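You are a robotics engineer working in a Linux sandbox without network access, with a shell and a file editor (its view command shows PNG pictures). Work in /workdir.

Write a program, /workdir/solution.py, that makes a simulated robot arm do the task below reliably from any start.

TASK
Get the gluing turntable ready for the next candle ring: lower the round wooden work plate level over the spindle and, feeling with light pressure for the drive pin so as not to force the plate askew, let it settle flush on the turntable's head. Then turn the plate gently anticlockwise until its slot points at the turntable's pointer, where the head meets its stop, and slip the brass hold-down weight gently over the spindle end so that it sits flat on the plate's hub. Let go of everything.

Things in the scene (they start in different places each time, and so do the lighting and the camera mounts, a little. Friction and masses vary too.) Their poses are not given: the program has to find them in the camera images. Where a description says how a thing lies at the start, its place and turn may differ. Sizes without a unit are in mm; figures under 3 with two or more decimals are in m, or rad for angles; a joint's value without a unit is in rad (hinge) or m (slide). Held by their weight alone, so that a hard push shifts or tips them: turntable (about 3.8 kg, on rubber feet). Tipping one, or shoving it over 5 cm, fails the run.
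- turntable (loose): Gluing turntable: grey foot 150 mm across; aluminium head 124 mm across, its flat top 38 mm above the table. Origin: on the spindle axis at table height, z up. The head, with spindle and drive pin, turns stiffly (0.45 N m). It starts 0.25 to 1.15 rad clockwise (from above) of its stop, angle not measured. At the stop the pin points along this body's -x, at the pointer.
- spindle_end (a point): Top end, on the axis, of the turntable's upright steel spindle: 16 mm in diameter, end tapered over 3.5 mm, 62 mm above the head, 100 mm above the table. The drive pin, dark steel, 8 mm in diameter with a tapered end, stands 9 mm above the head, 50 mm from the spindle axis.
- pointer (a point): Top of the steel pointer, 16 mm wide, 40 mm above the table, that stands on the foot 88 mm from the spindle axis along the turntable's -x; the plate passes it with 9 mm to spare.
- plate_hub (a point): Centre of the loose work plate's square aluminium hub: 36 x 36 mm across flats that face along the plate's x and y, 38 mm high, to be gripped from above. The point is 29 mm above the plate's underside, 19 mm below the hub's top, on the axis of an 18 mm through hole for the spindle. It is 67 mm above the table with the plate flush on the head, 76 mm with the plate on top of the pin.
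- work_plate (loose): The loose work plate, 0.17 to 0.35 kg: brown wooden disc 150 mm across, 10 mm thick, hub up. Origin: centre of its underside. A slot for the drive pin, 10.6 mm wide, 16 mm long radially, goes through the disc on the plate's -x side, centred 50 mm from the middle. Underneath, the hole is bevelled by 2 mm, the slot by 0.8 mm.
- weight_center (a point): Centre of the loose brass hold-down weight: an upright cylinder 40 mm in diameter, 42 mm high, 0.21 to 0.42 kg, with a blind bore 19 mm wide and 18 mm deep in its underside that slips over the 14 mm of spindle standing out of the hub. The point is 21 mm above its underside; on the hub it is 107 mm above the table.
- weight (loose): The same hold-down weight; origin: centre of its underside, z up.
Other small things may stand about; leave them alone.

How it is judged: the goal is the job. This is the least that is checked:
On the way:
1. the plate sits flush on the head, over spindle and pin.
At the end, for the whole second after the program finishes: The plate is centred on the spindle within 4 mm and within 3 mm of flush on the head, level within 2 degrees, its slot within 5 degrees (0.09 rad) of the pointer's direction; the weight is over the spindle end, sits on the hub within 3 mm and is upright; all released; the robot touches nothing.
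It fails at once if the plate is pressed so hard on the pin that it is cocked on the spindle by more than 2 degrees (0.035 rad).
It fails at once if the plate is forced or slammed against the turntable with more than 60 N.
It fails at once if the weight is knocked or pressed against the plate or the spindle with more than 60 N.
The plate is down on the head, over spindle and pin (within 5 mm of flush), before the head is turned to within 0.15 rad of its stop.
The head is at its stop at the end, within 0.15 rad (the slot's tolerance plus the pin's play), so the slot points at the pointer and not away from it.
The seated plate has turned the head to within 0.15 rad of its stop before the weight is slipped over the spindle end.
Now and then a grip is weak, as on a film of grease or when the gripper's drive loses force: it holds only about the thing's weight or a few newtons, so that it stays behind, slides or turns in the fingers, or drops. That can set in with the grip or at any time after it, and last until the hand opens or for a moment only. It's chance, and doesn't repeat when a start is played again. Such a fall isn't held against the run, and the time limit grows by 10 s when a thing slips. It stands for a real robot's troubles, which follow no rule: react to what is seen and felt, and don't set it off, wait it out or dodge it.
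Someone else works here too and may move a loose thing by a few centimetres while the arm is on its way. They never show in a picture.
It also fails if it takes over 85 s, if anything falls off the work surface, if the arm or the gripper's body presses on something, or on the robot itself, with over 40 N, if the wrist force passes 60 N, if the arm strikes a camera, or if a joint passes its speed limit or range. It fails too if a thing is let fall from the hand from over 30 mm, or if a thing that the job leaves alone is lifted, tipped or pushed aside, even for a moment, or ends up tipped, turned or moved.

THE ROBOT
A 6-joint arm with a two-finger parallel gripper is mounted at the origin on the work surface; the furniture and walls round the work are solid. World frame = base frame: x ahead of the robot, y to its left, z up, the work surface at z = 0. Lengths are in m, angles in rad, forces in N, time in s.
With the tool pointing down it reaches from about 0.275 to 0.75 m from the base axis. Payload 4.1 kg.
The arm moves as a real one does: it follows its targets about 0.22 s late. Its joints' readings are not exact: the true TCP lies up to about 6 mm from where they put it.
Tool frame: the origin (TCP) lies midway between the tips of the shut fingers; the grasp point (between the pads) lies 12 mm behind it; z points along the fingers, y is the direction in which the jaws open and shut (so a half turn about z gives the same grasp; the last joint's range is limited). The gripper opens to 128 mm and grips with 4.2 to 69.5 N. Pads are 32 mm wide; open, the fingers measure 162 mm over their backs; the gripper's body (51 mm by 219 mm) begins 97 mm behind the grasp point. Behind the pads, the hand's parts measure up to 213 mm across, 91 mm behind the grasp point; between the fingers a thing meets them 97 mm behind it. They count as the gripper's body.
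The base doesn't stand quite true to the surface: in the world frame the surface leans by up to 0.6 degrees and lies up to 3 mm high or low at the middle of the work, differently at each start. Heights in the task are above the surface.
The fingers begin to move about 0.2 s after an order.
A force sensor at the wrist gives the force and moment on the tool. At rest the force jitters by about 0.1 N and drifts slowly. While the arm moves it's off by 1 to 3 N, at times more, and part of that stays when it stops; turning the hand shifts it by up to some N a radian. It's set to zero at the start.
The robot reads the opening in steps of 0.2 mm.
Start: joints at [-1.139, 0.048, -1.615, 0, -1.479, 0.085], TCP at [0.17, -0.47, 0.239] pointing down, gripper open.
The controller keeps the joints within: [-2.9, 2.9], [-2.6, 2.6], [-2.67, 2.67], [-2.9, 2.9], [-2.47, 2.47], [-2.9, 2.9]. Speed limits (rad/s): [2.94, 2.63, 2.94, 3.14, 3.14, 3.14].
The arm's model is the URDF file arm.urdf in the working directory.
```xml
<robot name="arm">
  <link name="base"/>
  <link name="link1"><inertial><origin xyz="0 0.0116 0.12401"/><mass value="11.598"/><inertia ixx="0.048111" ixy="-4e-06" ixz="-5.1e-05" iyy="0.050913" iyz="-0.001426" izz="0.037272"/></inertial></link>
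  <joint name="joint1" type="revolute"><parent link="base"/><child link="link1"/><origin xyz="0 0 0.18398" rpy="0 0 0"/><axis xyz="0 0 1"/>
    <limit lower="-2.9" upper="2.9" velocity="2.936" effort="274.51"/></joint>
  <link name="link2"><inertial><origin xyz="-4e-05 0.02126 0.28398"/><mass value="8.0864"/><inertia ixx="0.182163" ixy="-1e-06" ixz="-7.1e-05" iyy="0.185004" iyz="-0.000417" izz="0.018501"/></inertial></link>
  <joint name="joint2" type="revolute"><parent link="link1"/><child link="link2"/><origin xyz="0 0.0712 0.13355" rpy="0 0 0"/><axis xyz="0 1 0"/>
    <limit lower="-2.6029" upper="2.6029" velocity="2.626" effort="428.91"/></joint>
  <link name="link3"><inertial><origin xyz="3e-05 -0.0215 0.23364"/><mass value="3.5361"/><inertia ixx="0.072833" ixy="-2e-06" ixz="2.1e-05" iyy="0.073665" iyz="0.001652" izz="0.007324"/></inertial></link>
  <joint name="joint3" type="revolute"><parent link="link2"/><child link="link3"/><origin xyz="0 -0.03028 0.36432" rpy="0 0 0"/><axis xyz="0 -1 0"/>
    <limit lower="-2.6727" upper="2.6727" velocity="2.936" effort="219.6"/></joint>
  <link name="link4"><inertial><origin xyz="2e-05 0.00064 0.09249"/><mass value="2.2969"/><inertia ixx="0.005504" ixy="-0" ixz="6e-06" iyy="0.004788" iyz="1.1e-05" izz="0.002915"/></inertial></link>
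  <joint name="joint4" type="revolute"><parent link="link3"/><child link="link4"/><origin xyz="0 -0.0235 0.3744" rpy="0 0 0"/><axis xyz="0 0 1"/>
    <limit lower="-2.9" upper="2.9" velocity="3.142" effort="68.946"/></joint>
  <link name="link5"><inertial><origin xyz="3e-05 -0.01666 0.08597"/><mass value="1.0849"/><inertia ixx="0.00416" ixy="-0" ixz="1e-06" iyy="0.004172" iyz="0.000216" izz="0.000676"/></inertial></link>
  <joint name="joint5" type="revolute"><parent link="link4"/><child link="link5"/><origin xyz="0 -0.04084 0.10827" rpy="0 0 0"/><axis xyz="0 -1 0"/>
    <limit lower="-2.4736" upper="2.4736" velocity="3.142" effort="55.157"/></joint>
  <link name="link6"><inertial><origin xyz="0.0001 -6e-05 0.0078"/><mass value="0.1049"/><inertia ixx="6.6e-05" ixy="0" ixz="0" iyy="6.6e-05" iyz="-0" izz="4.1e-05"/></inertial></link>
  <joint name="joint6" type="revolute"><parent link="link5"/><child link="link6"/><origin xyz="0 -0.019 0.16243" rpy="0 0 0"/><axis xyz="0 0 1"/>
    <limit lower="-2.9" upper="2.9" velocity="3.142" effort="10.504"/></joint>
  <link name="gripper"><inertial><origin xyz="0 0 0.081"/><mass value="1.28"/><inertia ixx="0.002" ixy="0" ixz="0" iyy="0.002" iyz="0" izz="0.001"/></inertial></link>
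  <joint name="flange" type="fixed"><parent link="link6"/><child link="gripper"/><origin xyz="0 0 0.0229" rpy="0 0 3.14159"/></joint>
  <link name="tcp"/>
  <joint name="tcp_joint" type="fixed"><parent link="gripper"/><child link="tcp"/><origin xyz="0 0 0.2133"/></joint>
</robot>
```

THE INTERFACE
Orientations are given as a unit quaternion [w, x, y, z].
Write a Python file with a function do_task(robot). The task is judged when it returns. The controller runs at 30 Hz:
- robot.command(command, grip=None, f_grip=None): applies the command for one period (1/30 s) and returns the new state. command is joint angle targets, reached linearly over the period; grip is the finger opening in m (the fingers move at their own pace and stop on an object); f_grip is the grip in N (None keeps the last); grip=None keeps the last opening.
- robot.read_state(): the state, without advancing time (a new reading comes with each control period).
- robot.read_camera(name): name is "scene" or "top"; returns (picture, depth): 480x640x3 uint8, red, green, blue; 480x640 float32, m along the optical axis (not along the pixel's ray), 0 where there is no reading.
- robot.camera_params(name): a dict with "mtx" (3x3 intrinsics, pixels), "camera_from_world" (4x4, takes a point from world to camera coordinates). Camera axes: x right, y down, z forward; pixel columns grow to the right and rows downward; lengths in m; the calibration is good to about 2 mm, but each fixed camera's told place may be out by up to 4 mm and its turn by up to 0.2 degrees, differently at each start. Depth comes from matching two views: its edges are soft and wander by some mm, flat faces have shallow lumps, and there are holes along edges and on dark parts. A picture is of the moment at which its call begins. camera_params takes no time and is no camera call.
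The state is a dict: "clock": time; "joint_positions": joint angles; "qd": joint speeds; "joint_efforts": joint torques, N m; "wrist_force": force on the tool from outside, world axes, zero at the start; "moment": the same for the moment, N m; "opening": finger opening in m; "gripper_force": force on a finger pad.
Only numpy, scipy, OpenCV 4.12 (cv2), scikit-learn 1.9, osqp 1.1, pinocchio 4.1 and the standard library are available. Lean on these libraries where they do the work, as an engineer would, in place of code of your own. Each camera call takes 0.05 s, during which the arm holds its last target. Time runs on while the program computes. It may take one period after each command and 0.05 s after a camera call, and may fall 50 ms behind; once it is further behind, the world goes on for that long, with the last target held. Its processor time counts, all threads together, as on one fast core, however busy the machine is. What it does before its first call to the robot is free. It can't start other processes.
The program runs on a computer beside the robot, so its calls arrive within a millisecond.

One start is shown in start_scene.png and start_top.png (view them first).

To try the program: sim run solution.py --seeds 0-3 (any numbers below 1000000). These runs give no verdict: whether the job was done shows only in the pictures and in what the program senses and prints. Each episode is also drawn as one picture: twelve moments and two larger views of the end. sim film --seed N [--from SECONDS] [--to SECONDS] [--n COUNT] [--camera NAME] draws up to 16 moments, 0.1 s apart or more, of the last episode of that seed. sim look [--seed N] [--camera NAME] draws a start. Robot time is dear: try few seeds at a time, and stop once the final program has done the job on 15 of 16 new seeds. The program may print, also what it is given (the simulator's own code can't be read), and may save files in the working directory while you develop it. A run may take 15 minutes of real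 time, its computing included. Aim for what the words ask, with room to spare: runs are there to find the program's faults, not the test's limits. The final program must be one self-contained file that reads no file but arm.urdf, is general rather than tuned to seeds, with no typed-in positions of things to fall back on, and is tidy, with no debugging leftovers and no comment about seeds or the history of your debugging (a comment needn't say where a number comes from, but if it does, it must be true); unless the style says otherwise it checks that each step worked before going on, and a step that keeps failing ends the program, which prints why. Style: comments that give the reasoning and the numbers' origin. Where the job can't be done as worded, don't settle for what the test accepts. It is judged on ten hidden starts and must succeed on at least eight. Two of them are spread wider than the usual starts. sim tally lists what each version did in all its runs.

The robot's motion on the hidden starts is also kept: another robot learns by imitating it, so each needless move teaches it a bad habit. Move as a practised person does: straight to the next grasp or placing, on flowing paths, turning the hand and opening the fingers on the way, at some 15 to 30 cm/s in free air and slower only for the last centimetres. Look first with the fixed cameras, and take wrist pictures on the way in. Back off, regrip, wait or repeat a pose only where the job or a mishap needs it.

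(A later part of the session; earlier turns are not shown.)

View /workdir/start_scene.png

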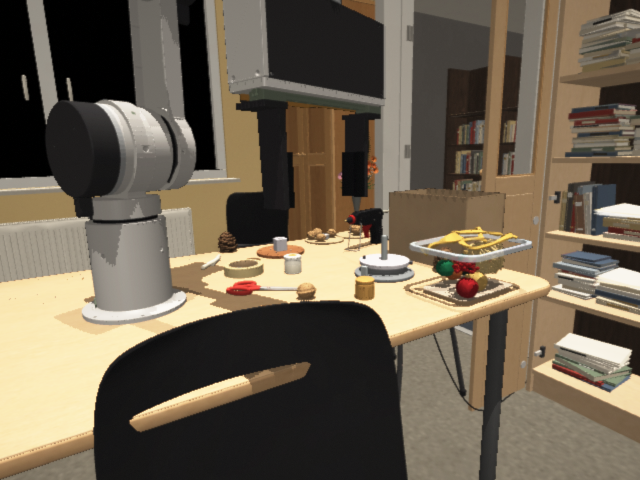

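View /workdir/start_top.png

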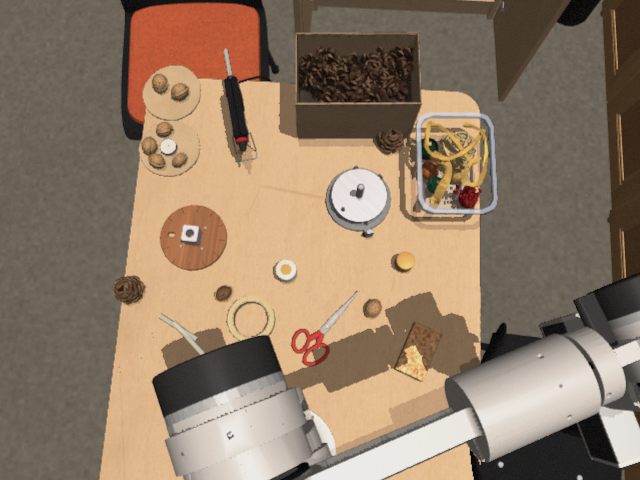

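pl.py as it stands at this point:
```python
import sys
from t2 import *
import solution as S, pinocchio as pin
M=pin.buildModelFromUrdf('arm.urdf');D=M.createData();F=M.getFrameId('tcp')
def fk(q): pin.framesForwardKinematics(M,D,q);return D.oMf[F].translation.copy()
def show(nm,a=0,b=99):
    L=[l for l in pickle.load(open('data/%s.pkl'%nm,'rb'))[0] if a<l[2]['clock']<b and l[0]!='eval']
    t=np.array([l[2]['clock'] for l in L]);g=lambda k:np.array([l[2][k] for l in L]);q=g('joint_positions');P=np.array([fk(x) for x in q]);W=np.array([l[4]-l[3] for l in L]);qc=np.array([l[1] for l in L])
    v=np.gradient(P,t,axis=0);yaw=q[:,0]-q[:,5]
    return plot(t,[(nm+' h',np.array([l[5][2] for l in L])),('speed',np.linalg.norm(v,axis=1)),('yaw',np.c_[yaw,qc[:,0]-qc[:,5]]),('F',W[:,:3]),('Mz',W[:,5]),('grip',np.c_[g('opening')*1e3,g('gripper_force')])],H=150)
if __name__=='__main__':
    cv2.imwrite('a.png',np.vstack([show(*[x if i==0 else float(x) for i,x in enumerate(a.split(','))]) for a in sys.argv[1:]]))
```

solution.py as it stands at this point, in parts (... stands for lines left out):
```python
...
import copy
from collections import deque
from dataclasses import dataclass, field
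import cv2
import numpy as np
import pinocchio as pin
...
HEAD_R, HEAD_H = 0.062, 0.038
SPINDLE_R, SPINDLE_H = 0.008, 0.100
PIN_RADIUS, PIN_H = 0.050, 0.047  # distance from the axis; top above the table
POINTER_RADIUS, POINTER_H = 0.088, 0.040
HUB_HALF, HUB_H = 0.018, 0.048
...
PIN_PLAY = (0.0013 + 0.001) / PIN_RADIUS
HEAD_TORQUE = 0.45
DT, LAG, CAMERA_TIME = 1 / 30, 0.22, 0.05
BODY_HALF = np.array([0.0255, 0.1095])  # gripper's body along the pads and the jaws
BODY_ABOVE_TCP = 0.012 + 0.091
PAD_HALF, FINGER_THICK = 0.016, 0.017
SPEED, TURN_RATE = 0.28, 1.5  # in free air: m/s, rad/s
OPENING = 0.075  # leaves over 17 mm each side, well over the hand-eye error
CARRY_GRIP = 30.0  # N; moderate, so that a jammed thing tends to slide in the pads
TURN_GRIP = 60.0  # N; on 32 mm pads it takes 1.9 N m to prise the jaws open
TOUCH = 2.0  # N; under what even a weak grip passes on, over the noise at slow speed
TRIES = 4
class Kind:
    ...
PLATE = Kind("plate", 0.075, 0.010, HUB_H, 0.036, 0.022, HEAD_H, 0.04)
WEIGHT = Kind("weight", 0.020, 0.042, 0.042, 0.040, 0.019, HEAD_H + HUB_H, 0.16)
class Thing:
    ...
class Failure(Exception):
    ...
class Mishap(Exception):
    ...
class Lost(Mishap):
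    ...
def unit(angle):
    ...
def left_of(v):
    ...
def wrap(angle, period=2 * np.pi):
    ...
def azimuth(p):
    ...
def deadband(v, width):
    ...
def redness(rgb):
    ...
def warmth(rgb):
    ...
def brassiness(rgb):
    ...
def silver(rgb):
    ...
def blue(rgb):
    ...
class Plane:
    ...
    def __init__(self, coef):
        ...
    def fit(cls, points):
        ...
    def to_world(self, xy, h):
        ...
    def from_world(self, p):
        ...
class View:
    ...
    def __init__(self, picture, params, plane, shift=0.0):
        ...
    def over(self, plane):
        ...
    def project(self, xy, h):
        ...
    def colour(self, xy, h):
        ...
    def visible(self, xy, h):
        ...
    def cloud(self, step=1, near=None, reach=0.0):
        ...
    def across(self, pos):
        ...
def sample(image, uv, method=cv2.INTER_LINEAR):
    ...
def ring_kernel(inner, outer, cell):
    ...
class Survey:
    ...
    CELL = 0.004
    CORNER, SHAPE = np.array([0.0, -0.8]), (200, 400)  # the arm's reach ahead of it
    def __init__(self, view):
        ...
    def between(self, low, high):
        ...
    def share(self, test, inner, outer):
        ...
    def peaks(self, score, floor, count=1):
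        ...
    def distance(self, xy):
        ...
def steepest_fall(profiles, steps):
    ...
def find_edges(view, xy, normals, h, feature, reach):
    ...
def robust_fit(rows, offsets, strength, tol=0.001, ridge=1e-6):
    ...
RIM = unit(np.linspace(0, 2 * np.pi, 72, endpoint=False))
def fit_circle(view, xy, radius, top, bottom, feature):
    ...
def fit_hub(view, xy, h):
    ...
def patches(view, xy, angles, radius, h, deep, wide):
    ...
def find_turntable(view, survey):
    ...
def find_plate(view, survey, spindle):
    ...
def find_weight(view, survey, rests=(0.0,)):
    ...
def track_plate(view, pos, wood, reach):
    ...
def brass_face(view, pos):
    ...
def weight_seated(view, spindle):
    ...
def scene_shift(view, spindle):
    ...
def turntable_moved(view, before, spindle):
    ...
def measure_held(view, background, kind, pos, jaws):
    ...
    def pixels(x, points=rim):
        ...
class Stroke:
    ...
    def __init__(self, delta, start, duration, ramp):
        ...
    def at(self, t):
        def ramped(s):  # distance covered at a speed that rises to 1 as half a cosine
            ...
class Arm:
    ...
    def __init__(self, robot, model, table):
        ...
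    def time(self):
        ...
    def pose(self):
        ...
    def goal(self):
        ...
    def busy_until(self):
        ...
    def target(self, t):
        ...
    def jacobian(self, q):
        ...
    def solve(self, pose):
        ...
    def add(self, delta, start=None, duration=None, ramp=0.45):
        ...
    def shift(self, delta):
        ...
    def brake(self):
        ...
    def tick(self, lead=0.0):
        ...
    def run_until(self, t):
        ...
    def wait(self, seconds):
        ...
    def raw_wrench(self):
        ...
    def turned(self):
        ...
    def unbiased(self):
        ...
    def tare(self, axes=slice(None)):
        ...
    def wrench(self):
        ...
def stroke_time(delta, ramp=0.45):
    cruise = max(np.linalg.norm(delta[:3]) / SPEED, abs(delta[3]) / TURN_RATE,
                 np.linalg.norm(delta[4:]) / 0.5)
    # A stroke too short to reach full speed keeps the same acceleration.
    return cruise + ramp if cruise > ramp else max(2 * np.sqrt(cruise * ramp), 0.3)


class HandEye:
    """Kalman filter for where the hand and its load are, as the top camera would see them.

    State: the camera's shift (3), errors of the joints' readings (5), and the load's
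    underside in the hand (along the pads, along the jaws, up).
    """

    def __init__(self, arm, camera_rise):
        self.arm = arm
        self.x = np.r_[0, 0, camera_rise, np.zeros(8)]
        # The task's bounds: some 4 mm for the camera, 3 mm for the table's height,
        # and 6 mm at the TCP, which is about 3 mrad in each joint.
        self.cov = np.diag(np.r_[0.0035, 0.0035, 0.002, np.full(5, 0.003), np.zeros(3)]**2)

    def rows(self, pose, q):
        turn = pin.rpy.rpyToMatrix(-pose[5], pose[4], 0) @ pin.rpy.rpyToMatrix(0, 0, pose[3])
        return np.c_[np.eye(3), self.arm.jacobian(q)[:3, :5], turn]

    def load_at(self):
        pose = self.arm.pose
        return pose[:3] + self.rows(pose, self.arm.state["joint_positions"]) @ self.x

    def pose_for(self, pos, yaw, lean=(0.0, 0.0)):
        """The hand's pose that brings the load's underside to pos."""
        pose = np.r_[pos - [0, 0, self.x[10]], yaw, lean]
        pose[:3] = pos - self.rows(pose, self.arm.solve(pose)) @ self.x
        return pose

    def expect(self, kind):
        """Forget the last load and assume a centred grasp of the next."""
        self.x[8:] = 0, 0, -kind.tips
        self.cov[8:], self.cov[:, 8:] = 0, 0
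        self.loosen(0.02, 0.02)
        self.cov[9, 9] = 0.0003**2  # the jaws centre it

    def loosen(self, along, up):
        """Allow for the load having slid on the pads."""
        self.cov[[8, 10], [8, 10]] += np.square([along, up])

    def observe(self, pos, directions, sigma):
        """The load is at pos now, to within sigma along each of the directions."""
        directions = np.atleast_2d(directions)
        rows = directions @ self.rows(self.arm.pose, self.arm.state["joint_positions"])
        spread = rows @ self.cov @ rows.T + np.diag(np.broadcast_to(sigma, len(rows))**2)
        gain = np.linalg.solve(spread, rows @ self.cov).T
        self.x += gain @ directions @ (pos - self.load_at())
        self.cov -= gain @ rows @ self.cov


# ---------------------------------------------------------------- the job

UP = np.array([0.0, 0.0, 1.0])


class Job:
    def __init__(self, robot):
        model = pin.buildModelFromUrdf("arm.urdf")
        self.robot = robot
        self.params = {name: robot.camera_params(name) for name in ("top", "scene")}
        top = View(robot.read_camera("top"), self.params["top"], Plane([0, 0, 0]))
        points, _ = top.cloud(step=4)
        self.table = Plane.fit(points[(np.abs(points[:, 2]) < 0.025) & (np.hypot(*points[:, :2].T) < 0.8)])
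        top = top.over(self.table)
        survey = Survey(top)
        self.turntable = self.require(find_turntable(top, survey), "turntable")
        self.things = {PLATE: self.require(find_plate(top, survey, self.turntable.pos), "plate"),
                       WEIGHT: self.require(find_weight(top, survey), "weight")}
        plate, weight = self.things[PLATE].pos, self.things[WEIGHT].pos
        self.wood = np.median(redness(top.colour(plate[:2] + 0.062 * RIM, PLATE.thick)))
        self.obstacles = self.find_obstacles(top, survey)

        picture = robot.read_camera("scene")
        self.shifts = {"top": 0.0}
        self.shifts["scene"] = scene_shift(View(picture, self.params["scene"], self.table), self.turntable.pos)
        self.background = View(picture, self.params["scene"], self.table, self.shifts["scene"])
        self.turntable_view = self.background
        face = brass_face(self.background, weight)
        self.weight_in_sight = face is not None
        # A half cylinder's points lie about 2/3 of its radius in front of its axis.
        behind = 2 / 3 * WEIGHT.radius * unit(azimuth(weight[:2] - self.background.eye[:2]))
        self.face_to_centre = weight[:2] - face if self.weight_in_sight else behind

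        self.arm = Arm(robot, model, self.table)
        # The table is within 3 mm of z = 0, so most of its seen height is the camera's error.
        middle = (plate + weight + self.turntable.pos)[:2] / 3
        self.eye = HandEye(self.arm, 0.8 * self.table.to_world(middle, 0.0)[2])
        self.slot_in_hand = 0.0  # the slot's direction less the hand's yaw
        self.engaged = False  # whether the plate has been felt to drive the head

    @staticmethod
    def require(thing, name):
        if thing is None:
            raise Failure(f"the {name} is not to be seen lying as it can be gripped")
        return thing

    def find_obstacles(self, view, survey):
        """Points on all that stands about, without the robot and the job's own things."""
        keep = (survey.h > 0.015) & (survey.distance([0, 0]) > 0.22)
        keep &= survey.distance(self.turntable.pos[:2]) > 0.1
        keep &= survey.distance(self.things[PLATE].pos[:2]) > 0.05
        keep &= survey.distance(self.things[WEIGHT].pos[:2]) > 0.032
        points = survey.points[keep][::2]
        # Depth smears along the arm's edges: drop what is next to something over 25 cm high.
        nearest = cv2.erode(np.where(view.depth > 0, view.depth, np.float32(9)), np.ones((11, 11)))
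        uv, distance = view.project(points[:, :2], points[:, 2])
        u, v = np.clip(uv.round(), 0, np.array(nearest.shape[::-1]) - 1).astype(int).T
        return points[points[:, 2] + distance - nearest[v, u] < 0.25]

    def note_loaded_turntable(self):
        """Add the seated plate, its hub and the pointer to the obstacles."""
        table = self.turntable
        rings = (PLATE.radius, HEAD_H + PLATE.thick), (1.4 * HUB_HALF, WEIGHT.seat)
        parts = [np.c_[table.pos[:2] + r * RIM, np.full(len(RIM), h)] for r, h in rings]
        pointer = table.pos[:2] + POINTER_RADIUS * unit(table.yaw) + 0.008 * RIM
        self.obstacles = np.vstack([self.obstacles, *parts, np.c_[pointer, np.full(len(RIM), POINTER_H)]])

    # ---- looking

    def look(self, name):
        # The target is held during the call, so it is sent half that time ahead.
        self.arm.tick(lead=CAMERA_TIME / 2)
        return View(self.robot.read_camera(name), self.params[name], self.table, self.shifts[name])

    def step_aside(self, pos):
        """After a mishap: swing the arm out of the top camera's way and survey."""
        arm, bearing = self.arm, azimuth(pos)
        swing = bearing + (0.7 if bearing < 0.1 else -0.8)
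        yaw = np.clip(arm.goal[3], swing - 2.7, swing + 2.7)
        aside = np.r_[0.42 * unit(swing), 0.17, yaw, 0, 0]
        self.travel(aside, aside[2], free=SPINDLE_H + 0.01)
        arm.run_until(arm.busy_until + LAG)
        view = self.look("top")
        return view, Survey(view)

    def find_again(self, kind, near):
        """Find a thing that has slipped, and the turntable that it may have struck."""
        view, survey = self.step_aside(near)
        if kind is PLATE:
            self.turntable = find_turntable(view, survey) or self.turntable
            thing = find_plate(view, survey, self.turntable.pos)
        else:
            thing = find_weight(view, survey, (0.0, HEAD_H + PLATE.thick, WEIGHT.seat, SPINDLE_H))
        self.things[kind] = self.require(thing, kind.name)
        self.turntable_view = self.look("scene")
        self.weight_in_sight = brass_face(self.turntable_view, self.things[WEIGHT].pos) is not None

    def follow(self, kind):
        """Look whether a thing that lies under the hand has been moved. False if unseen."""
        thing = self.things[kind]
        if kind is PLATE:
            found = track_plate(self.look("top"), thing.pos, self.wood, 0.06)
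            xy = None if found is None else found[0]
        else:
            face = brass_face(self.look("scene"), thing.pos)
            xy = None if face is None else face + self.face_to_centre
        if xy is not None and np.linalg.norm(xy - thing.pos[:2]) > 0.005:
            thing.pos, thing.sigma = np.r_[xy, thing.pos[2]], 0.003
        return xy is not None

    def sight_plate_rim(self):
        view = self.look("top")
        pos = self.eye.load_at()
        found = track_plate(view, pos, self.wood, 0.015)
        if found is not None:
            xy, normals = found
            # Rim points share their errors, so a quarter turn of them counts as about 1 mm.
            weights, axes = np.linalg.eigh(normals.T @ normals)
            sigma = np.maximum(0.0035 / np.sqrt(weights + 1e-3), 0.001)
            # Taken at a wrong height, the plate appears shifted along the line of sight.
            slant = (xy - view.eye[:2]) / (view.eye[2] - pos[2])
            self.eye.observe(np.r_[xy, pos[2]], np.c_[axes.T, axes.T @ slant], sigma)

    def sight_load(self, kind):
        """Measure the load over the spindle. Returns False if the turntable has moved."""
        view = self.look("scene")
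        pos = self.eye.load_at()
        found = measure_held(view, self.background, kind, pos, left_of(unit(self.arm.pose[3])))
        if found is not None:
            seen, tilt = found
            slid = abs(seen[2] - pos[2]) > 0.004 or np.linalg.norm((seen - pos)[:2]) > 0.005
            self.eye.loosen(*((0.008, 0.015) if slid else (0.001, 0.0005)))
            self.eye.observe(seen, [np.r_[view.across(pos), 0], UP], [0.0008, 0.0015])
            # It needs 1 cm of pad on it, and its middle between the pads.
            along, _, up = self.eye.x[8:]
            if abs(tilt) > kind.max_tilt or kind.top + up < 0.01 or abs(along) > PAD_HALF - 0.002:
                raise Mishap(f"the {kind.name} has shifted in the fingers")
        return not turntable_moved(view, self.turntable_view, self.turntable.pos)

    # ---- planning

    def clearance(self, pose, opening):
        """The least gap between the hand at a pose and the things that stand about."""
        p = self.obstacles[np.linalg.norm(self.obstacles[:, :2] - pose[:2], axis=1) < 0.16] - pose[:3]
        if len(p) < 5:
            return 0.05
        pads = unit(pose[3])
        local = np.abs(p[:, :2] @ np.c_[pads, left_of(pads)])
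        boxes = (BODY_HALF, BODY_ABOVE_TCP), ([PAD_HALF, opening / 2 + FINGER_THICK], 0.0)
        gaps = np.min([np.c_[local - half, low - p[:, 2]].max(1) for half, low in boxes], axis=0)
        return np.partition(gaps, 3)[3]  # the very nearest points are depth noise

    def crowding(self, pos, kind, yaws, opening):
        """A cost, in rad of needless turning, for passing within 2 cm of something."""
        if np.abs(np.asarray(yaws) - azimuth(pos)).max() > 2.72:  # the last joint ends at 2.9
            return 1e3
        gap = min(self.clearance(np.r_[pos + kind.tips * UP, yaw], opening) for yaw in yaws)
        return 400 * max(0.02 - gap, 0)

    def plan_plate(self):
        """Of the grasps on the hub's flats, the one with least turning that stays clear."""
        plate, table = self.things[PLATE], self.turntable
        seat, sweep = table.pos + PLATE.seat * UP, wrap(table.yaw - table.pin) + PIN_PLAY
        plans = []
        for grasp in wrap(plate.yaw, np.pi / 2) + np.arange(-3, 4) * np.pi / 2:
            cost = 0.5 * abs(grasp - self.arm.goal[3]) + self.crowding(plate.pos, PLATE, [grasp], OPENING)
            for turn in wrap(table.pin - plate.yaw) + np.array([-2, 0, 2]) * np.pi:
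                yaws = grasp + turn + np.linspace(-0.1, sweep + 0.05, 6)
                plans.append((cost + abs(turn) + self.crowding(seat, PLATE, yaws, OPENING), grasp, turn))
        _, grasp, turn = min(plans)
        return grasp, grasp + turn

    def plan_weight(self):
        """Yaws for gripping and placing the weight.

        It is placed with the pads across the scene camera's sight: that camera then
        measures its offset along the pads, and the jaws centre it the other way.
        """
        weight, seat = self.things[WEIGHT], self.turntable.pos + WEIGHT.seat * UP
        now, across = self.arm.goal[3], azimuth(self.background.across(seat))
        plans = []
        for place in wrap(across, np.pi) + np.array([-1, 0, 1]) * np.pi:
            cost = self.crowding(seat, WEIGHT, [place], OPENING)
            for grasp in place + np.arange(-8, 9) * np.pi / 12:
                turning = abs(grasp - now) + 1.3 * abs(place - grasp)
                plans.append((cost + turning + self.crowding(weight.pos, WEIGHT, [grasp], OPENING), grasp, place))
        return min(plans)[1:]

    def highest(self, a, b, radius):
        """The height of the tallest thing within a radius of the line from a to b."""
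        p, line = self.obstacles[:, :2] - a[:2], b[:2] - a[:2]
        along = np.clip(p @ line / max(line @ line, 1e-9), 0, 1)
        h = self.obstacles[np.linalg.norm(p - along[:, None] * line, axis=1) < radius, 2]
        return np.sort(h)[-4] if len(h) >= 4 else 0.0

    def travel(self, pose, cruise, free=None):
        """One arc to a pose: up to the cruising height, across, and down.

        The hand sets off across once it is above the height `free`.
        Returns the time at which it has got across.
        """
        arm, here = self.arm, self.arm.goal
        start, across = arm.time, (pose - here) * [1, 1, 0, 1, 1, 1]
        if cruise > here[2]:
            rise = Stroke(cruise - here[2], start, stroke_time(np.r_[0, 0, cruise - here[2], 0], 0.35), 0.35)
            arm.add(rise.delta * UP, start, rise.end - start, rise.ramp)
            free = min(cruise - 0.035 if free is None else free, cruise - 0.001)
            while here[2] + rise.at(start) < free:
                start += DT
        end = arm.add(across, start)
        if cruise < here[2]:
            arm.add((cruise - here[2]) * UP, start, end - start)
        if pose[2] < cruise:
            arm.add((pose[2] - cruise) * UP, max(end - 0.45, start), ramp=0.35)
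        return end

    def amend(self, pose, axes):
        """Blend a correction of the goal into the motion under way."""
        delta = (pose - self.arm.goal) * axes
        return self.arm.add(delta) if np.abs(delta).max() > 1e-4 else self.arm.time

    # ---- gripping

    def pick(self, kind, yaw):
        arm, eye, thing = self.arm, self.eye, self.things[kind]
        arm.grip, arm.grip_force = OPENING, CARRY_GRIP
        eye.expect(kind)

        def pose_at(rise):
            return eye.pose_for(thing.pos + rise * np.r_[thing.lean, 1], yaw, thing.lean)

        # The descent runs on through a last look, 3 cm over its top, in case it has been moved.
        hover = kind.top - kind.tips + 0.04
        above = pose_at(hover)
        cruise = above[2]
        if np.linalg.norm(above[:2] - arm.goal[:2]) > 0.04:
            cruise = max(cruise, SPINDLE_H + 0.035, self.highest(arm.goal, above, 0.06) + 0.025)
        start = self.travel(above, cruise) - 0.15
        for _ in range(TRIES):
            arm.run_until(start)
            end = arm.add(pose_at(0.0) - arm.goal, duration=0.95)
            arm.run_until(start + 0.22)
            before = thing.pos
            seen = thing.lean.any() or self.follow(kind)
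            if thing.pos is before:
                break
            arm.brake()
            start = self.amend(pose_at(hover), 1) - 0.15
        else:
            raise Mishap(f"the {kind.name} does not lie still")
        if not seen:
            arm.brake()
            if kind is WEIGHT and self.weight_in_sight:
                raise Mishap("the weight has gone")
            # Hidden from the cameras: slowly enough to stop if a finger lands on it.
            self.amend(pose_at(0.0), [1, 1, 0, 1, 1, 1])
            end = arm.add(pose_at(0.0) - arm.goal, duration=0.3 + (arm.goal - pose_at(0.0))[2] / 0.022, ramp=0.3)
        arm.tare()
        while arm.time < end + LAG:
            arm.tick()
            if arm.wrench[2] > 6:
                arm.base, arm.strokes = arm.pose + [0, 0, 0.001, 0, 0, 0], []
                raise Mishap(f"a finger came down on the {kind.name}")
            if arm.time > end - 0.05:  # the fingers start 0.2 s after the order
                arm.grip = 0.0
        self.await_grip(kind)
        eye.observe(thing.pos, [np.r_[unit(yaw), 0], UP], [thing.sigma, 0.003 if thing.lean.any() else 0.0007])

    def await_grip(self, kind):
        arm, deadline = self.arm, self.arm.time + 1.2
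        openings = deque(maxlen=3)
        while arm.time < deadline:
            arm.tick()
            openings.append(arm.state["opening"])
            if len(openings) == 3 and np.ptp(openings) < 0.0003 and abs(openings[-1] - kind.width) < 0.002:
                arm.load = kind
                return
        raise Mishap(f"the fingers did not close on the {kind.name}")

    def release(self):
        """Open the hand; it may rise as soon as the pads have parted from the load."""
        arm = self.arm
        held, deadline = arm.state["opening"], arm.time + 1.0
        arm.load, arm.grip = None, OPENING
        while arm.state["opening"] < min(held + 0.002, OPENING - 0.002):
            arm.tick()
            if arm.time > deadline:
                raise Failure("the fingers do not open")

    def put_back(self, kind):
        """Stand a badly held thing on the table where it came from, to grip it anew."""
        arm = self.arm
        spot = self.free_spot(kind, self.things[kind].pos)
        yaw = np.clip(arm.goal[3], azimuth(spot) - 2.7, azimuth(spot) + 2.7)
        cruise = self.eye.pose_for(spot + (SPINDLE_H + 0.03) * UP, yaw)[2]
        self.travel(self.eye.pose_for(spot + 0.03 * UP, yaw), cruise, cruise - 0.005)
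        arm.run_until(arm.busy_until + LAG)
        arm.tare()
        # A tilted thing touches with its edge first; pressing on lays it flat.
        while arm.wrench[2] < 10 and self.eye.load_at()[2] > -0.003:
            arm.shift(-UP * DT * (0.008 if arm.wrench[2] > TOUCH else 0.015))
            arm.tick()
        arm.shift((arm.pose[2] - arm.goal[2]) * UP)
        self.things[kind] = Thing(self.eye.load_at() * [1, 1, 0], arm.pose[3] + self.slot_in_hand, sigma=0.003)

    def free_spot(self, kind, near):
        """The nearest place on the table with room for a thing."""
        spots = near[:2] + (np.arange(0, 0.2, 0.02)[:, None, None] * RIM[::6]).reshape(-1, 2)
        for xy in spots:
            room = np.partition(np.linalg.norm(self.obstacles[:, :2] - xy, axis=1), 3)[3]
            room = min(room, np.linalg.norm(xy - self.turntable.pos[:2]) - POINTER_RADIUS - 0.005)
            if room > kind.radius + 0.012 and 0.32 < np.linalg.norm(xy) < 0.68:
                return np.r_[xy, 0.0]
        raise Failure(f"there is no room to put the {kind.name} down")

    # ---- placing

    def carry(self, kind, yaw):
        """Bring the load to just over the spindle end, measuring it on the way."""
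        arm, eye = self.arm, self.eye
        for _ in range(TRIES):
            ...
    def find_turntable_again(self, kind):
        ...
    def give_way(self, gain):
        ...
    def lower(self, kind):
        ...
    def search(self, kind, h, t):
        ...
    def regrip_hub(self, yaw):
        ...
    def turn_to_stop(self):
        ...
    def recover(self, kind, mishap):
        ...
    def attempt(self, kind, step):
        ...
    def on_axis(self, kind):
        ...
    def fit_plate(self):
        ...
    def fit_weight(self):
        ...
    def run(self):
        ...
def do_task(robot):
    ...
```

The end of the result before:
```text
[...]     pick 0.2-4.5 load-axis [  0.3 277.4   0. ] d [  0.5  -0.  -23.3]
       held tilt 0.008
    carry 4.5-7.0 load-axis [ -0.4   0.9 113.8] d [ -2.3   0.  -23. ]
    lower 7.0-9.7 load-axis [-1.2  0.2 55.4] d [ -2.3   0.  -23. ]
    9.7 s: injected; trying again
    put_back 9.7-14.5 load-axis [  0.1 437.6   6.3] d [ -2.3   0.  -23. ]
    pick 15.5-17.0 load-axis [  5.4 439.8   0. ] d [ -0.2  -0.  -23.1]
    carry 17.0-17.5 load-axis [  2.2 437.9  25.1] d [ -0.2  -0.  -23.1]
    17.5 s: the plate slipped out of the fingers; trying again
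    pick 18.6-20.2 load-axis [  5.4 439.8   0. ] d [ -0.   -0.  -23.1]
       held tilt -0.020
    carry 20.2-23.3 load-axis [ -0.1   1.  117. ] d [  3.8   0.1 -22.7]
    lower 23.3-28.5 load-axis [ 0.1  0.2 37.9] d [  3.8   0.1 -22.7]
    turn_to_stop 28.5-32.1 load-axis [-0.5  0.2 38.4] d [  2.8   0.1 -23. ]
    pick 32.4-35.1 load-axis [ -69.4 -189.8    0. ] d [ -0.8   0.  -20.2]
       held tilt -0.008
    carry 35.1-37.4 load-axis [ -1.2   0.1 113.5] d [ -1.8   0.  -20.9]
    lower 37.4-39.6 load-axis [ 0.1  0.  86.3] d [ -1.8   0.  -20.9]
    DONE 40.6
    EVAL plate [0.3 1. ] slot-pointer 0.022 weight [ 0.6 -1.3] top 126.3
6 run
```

```bash
cd /workdir; python pl.py r577_138,10,24 r585_168,6.5,20; cat > e5.py <<'E'
exec(open('ed.py').read())
between("    def free_spot(","    # ---- placing","")
rep('''        spot = self.free_spot(kind, self.things[kind].pos)
        yaw = np.clip(arm.goal[3], azimuth(spot) - 2.7, azimuth(spot) + 2.7)
''','''        spot, yaw = self.homes[kind]
''')
rep('''        arm.grip, arm.grip_force = OPENING, CARRY_GRIP
        eye.expect(kind)
''','''        arm.grip, arm.grip_force = OPENING, CARRY_GRIP
        eye.expect(kind)
''')
rep('''        self.await_grip(kind)
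        eye.observe(thing.pos''','''        if thing.pos[2] < 0.001:
            self.homes[kind] = thing.pos, yaw
        self.await_grip(kind)
        eye.observe(thing.pos''')
rep('''        self.engaged = False  # whether''','''        self.homes = {}  # where each thing last lay on the table, and the hand's yaw there
        self.engaged = False  # whether''')
open('solution.py','w').write(s)
E
python e5.py; cat > inject.txt <<'E'
j=s.job;m=s.mem
if 'mode' not in m:
    m['mode']={577:.075,585:.035,592:'onpin',586:'wplate'}.get(int(j.turntable.pos[0]*1e3));print('MODE',m['mode'])
mode=m['mode'];d=np.linalg.norm((j.eye.load_at()-j.turntable.pos)[:2])
if isinstance(mode,float) and s.phase=='carry' and d<mode+.04 and t<m.setdefault('t',t)+.25: grip=.05
if mode=='onpin' and s.phase=='lower' and 'x' not in m: m['x']=t;j.arm.add([0,0,0,.3],duration=.6)
if mode=='onpin' and s.phase=='lower' and 'y' not in m and j.eye.load_at()[2]<.050: m['y']=1;raise S.Mishap('injected')
if mode=='wplate' and s.phase=='lower' and s.kind=='weight' and j.eye.load_at()[2]<.101 and 'y' not in m: m['y']=1;j.arm.grip=.075;raise S.Lost('injected')
E
sim run dev.py --seeds 0-3 | grep -v -e ' obs '
```

View /workdir/a.png

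```text
seed 0: ran (34.93 s, 0.21 s of it while the program computed)
  peaks (forces smoothed over 0.04 s; joint_speed as a share of its limit): {'wrist_N': 14.44, 'joint_speed': 0.59}
  printed:
    data/r577_138 sweep 0.41
    MODE 0.075
    pick 0.2-4.4 load-axis [-51.4 224.7   0. ] d [ -0.8   0.  -23.3]
    carry 4.4-6.8 load-axis [ -7.3  37.2 130.1] d [ -0.8  -0.  -23.3]
    6.8 s: the plate slipped out of the fingers; trying again
    find_again 7.2-9.5 load-axis [-232.7  327.   148.6] d [ -0.8  -0.  -23.3]
    pick 9.5-12.7 load-axis [-15.3 152.8   0. ] d [ -0.8  -0.  -23.3]
       held tilt 0.010
    carry 12.7-15.0 load-axis [  0.1   0.4 116.3] d [ -4.    0.  -23.7]
    lower 15.0-20.2 load-axis [ 0.1  0.  38.3] d [ -4.    0.  -23.7]
    turn_to_stop 20.2-22.5 load-axis [ 0.4  0.7 38.1] d [ -4.   0. -24.]
    pick 22.8-25.7 load-axis [-194.6 -139.3    0. ] d [ -0.8  -0.  -20.1]
       held tilt -0.017
    carry 25.7-28.1 load-axis [ -0.4  -0.5 114. ] d [ -0.1   0.  -19.8]
    lower 28.1-30.4 load-axis [ 0.1 -0.1 85.4] d [ -0.1   0.  -19.8]
    DONE 31.4
    EVAL plate [-0.2  0.9] slot-pointer -0.002 weight [ 0.8 -0.1] top 127.4
seed 1: ran (35.04 s, 0.19 s of it while the program computed)
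  peaks (forces smoothed over 0.04 s; joint_speed as a share of its limit): {'wrist_N': 17.32, 'joint_speed': 0.27}
  printed:
    data/r585_168 sweep 0.86
    MODE 0.035
    pick 0.2-4.4 load-axis [-130.1  207.4    0. ] d [ -0.9   0.  -23.2]
       held None
    carry 4.4-6.6 load-axis [ -1.5   3.8 128.3] d [ -3.3  -0.  -23.7]
    6.6 s: the plate slipped out of the fingers; trying again
    find_again 7.0-9.1 load-axis [-252.1  295.3  145. ] d [ -3.3  -0.  -23.7]
    pick 9.1-11.6 load-axis [-71.5 160.5   0. ] d [ -0.5  -0.  -23.3]
       held tilt -0.007
    carry 11.6-13.8 load-axis [ -0.3   0.4 114.3] d [ -0.4   0.  -23.6]
    lower 13.8-19.0 load-axis [ 0.2 -0.  38.2] d [ -0.4   0.  -23.6]
    turn_to_stop 19.0-22.3 load-axis [-0.2 -0.  38.5] d [ -2.1  -0.1 -24.9]
    pick 22.5-25.6 load-axis [-203.8 -193.6    0. ] d [ -0.8  -0.  -20.2]
       held tilt 0.003
    carry 25.6-28.1 load-axis [ -0.2  -0.6 115.1] d [ -0.4   0.  -20. ]
    lower 28.1-30.5 load-axis [ 0.2  0.  85.3] d [ -0.4   0.  -20. ]
    DONE 31.5
    EVAL plate [-0.5  0.7] slot-pointer 0.016 weight [ 0.9 -0.8] top 127.2
seed 2: ran (43.44 s, 0.17 s of it while the program computed)
  peaks (forces smoothed over 0.04 s; joint_speed as a share of its limit): {'wrist_N': 11.05, 'joint_speed': 0.27}; upsets: ['work_plate was moved 19 mm at 3.0 s']
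  printed:
    data/r592_248 sweep 0.59
    MODE onpin
    pick 0.2-5.2 load-axis [-89.5 247.7   0. ] d [ -0.5  -0.  -23.2]
       held tilt -0.001
    carry 5.2-7.7 load-axis [ -0.1   1.  116.6] d [ -3.    0.  -23.7]
    lower 7.7-10.8 load-axis [-0.1 -0.  50. ] d [ -3.    0.  -23.7]
    10.8 s: injected; trying again
    find_again 11.0-13.5 load-axis [-266.5  277.6  148.9] d [ -3.    0.  -23.7]
    pick 13.5-16.6 load-axis [ 0.1  0.1 47. ] d [ -0.7  -0.  -23.2]
    lower 17.8-28.4 load-axis [-1.6 -1.  45. ] d [ -0.7  -0.  -23.2]
    turn_to_stop 28.4-31.3 load-axis [-0.1  0.1 37.9] d [ -3.4   0.  -31. ]
    pick 31.6-34.3 load-axis [ -70.3 -189.8    0. ] d [ -0.7  -0.  -20.2]
       held tilt 0.007
    carry 34.3-36.6 load-axis [ -1.3  -0.1 113.8] d [ -1.7  -0.  -20.7]
    lower 36.6-38.9 load-axis [ 0.1 -0.1 85.5] d [ -1.7  -0.  -20.7]
    DONE 39.9
    EVAL plate [-0.7  0.3] slot-pointer 0.021 weight [ 2.  -0.8] top 129.6
seed 3: ran (33.41 s, 0.23 s of it while the program computed)
  peaks (forces smoothed over 0.04 s; joint_speed as a share of its limit): {'wrist_N': 11.97, 'joint_speed': 0.28}; upsets: ['work_plate was moved 25 mm at 2.6 s']
  printed:
    data/r586_272 sweep 1.06
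    MODE wplate
    pick 0.2-5.3 load-axis [-107.7  400.3    0. ] d [ -0.1  -0.  -23.2]
       held tilt -0.009
    carry 5.3-8.3 load-axis [ -0.1   0.5 116.5] d [  0.9   0.  -23.3]
    lower 8.3-13.6 load-axis [ 0.1  0.6 37.4] d [  0.9   0.  -23.3]
    turn_to_stop 13.6-17.2 load-axis [-0.3 -0.1 38.4] d [ -3.2  -0.  -23.4]
    pick 17.4-20.3 load-axis [-205.3 -101.7    0. ] d [ -0.8  -0.  -20.1]
       held tilt 0.011
    carry 20.3-22.6 load-axis [ -1.7   0.6 114. ] d [ -2.4  -0.  -20.8]
    lower 22.6-23.4 load-axis [  0.1   0.1 101. ] d [ -2.4  -0.  -20.8]
    23.4 s: injected; trying again
    put_back 23.4-27.9 load-axis [-205.3 -101.9   -3.4] d [ -2.4  -0.  -20.8]
    find_again 28.6-30.8 load-axis [-172.2  184.6  150.4] d [  0.   0. -19.]
    DONE 30.8
    EVAL plate [0.3 0.8] slot-pointer 0.013 weight [-0.9 -0.7] top 123.7
seed 0 drawn, picture: /workdir/pics/film_51_0.png
seed 1 drawn, picture: /workdir/pics/film_51_1.png
seed 2 drawn, picture: /workdir/pics/film_51_2.png
seed 3 drawn, picture: /workdir/pics/film_51_3.png
4 run
```

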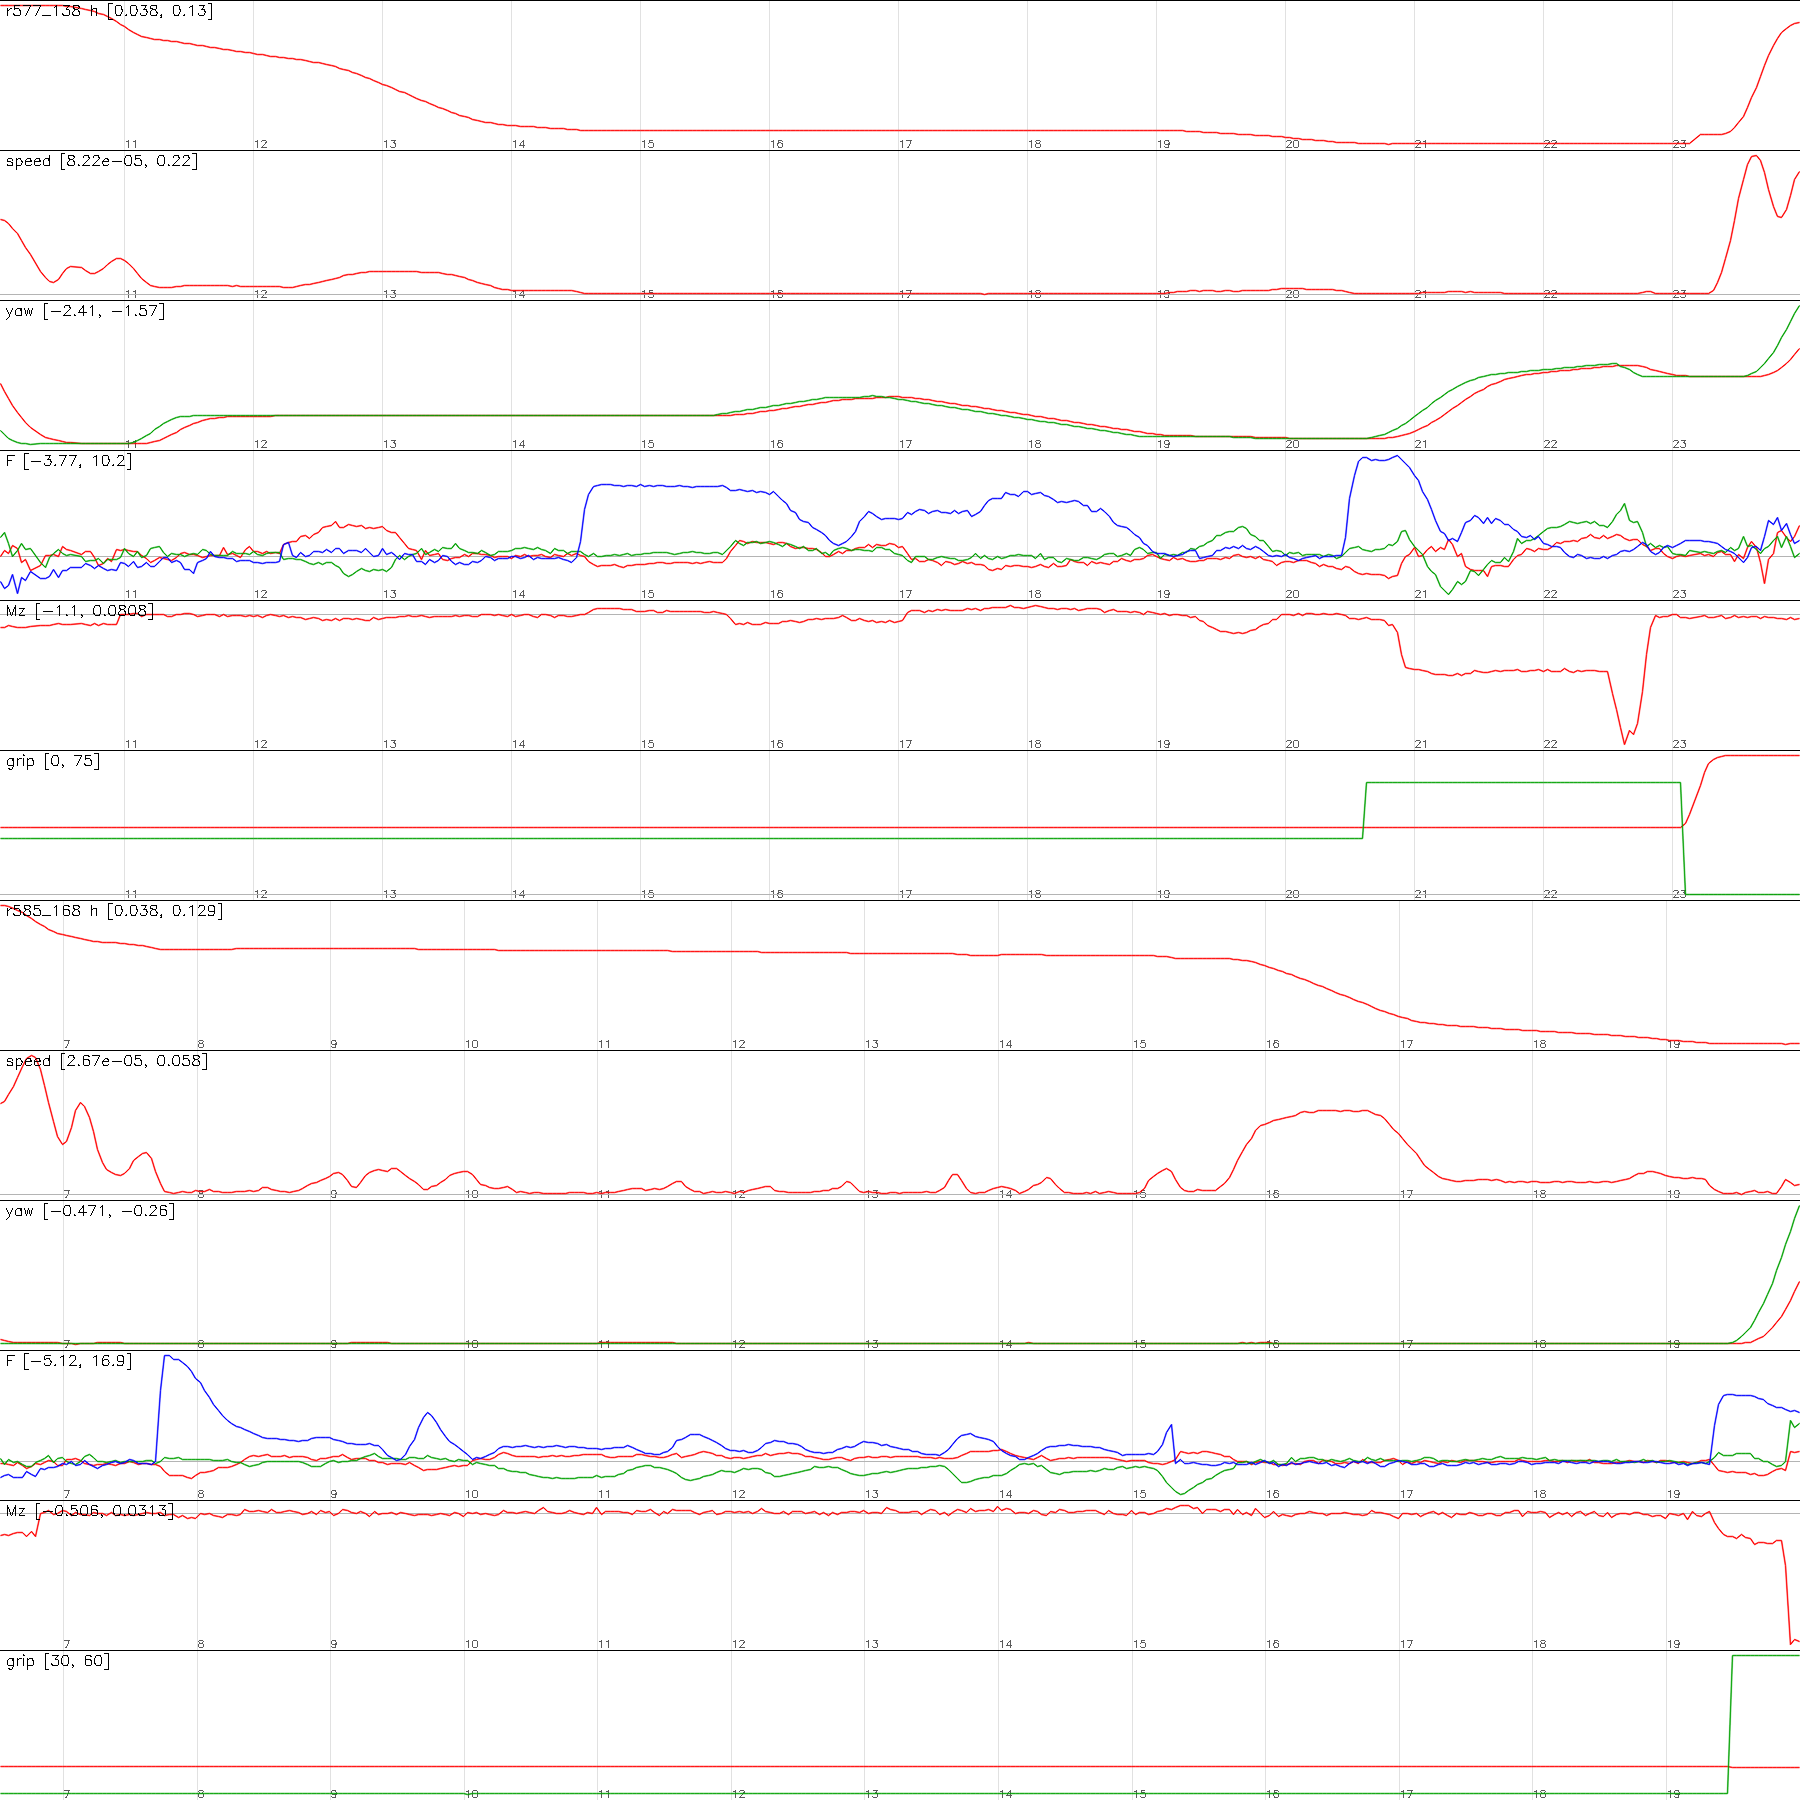

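```bash
cd /workdir; python pl.py r592_248,16,32; sim film --seed 2 --from 13 --to 32 --n 8 --camera scene; python - <<'E'
import pickle,cv2,numpy as np
F=pickle.load(open('/workdir/data/r592_248.frs','rb'));T=[]
for f in F:
    if f[1] in('find_again','','eval'): T.append(cv2.resize((f[3][125:225,245:365,::-1] if f[0]=='top' else f[3][200:300,290:410,::-1]),None,fx=4,fy=4,interpolation=2))
cv2.imwrite('/workdir/b.png',np.hstack(T[2:6]))
E
```

View /workdir/a.png

View /workdir/b.png

```text
picture: /workdir/pics/part_1_2.png
```

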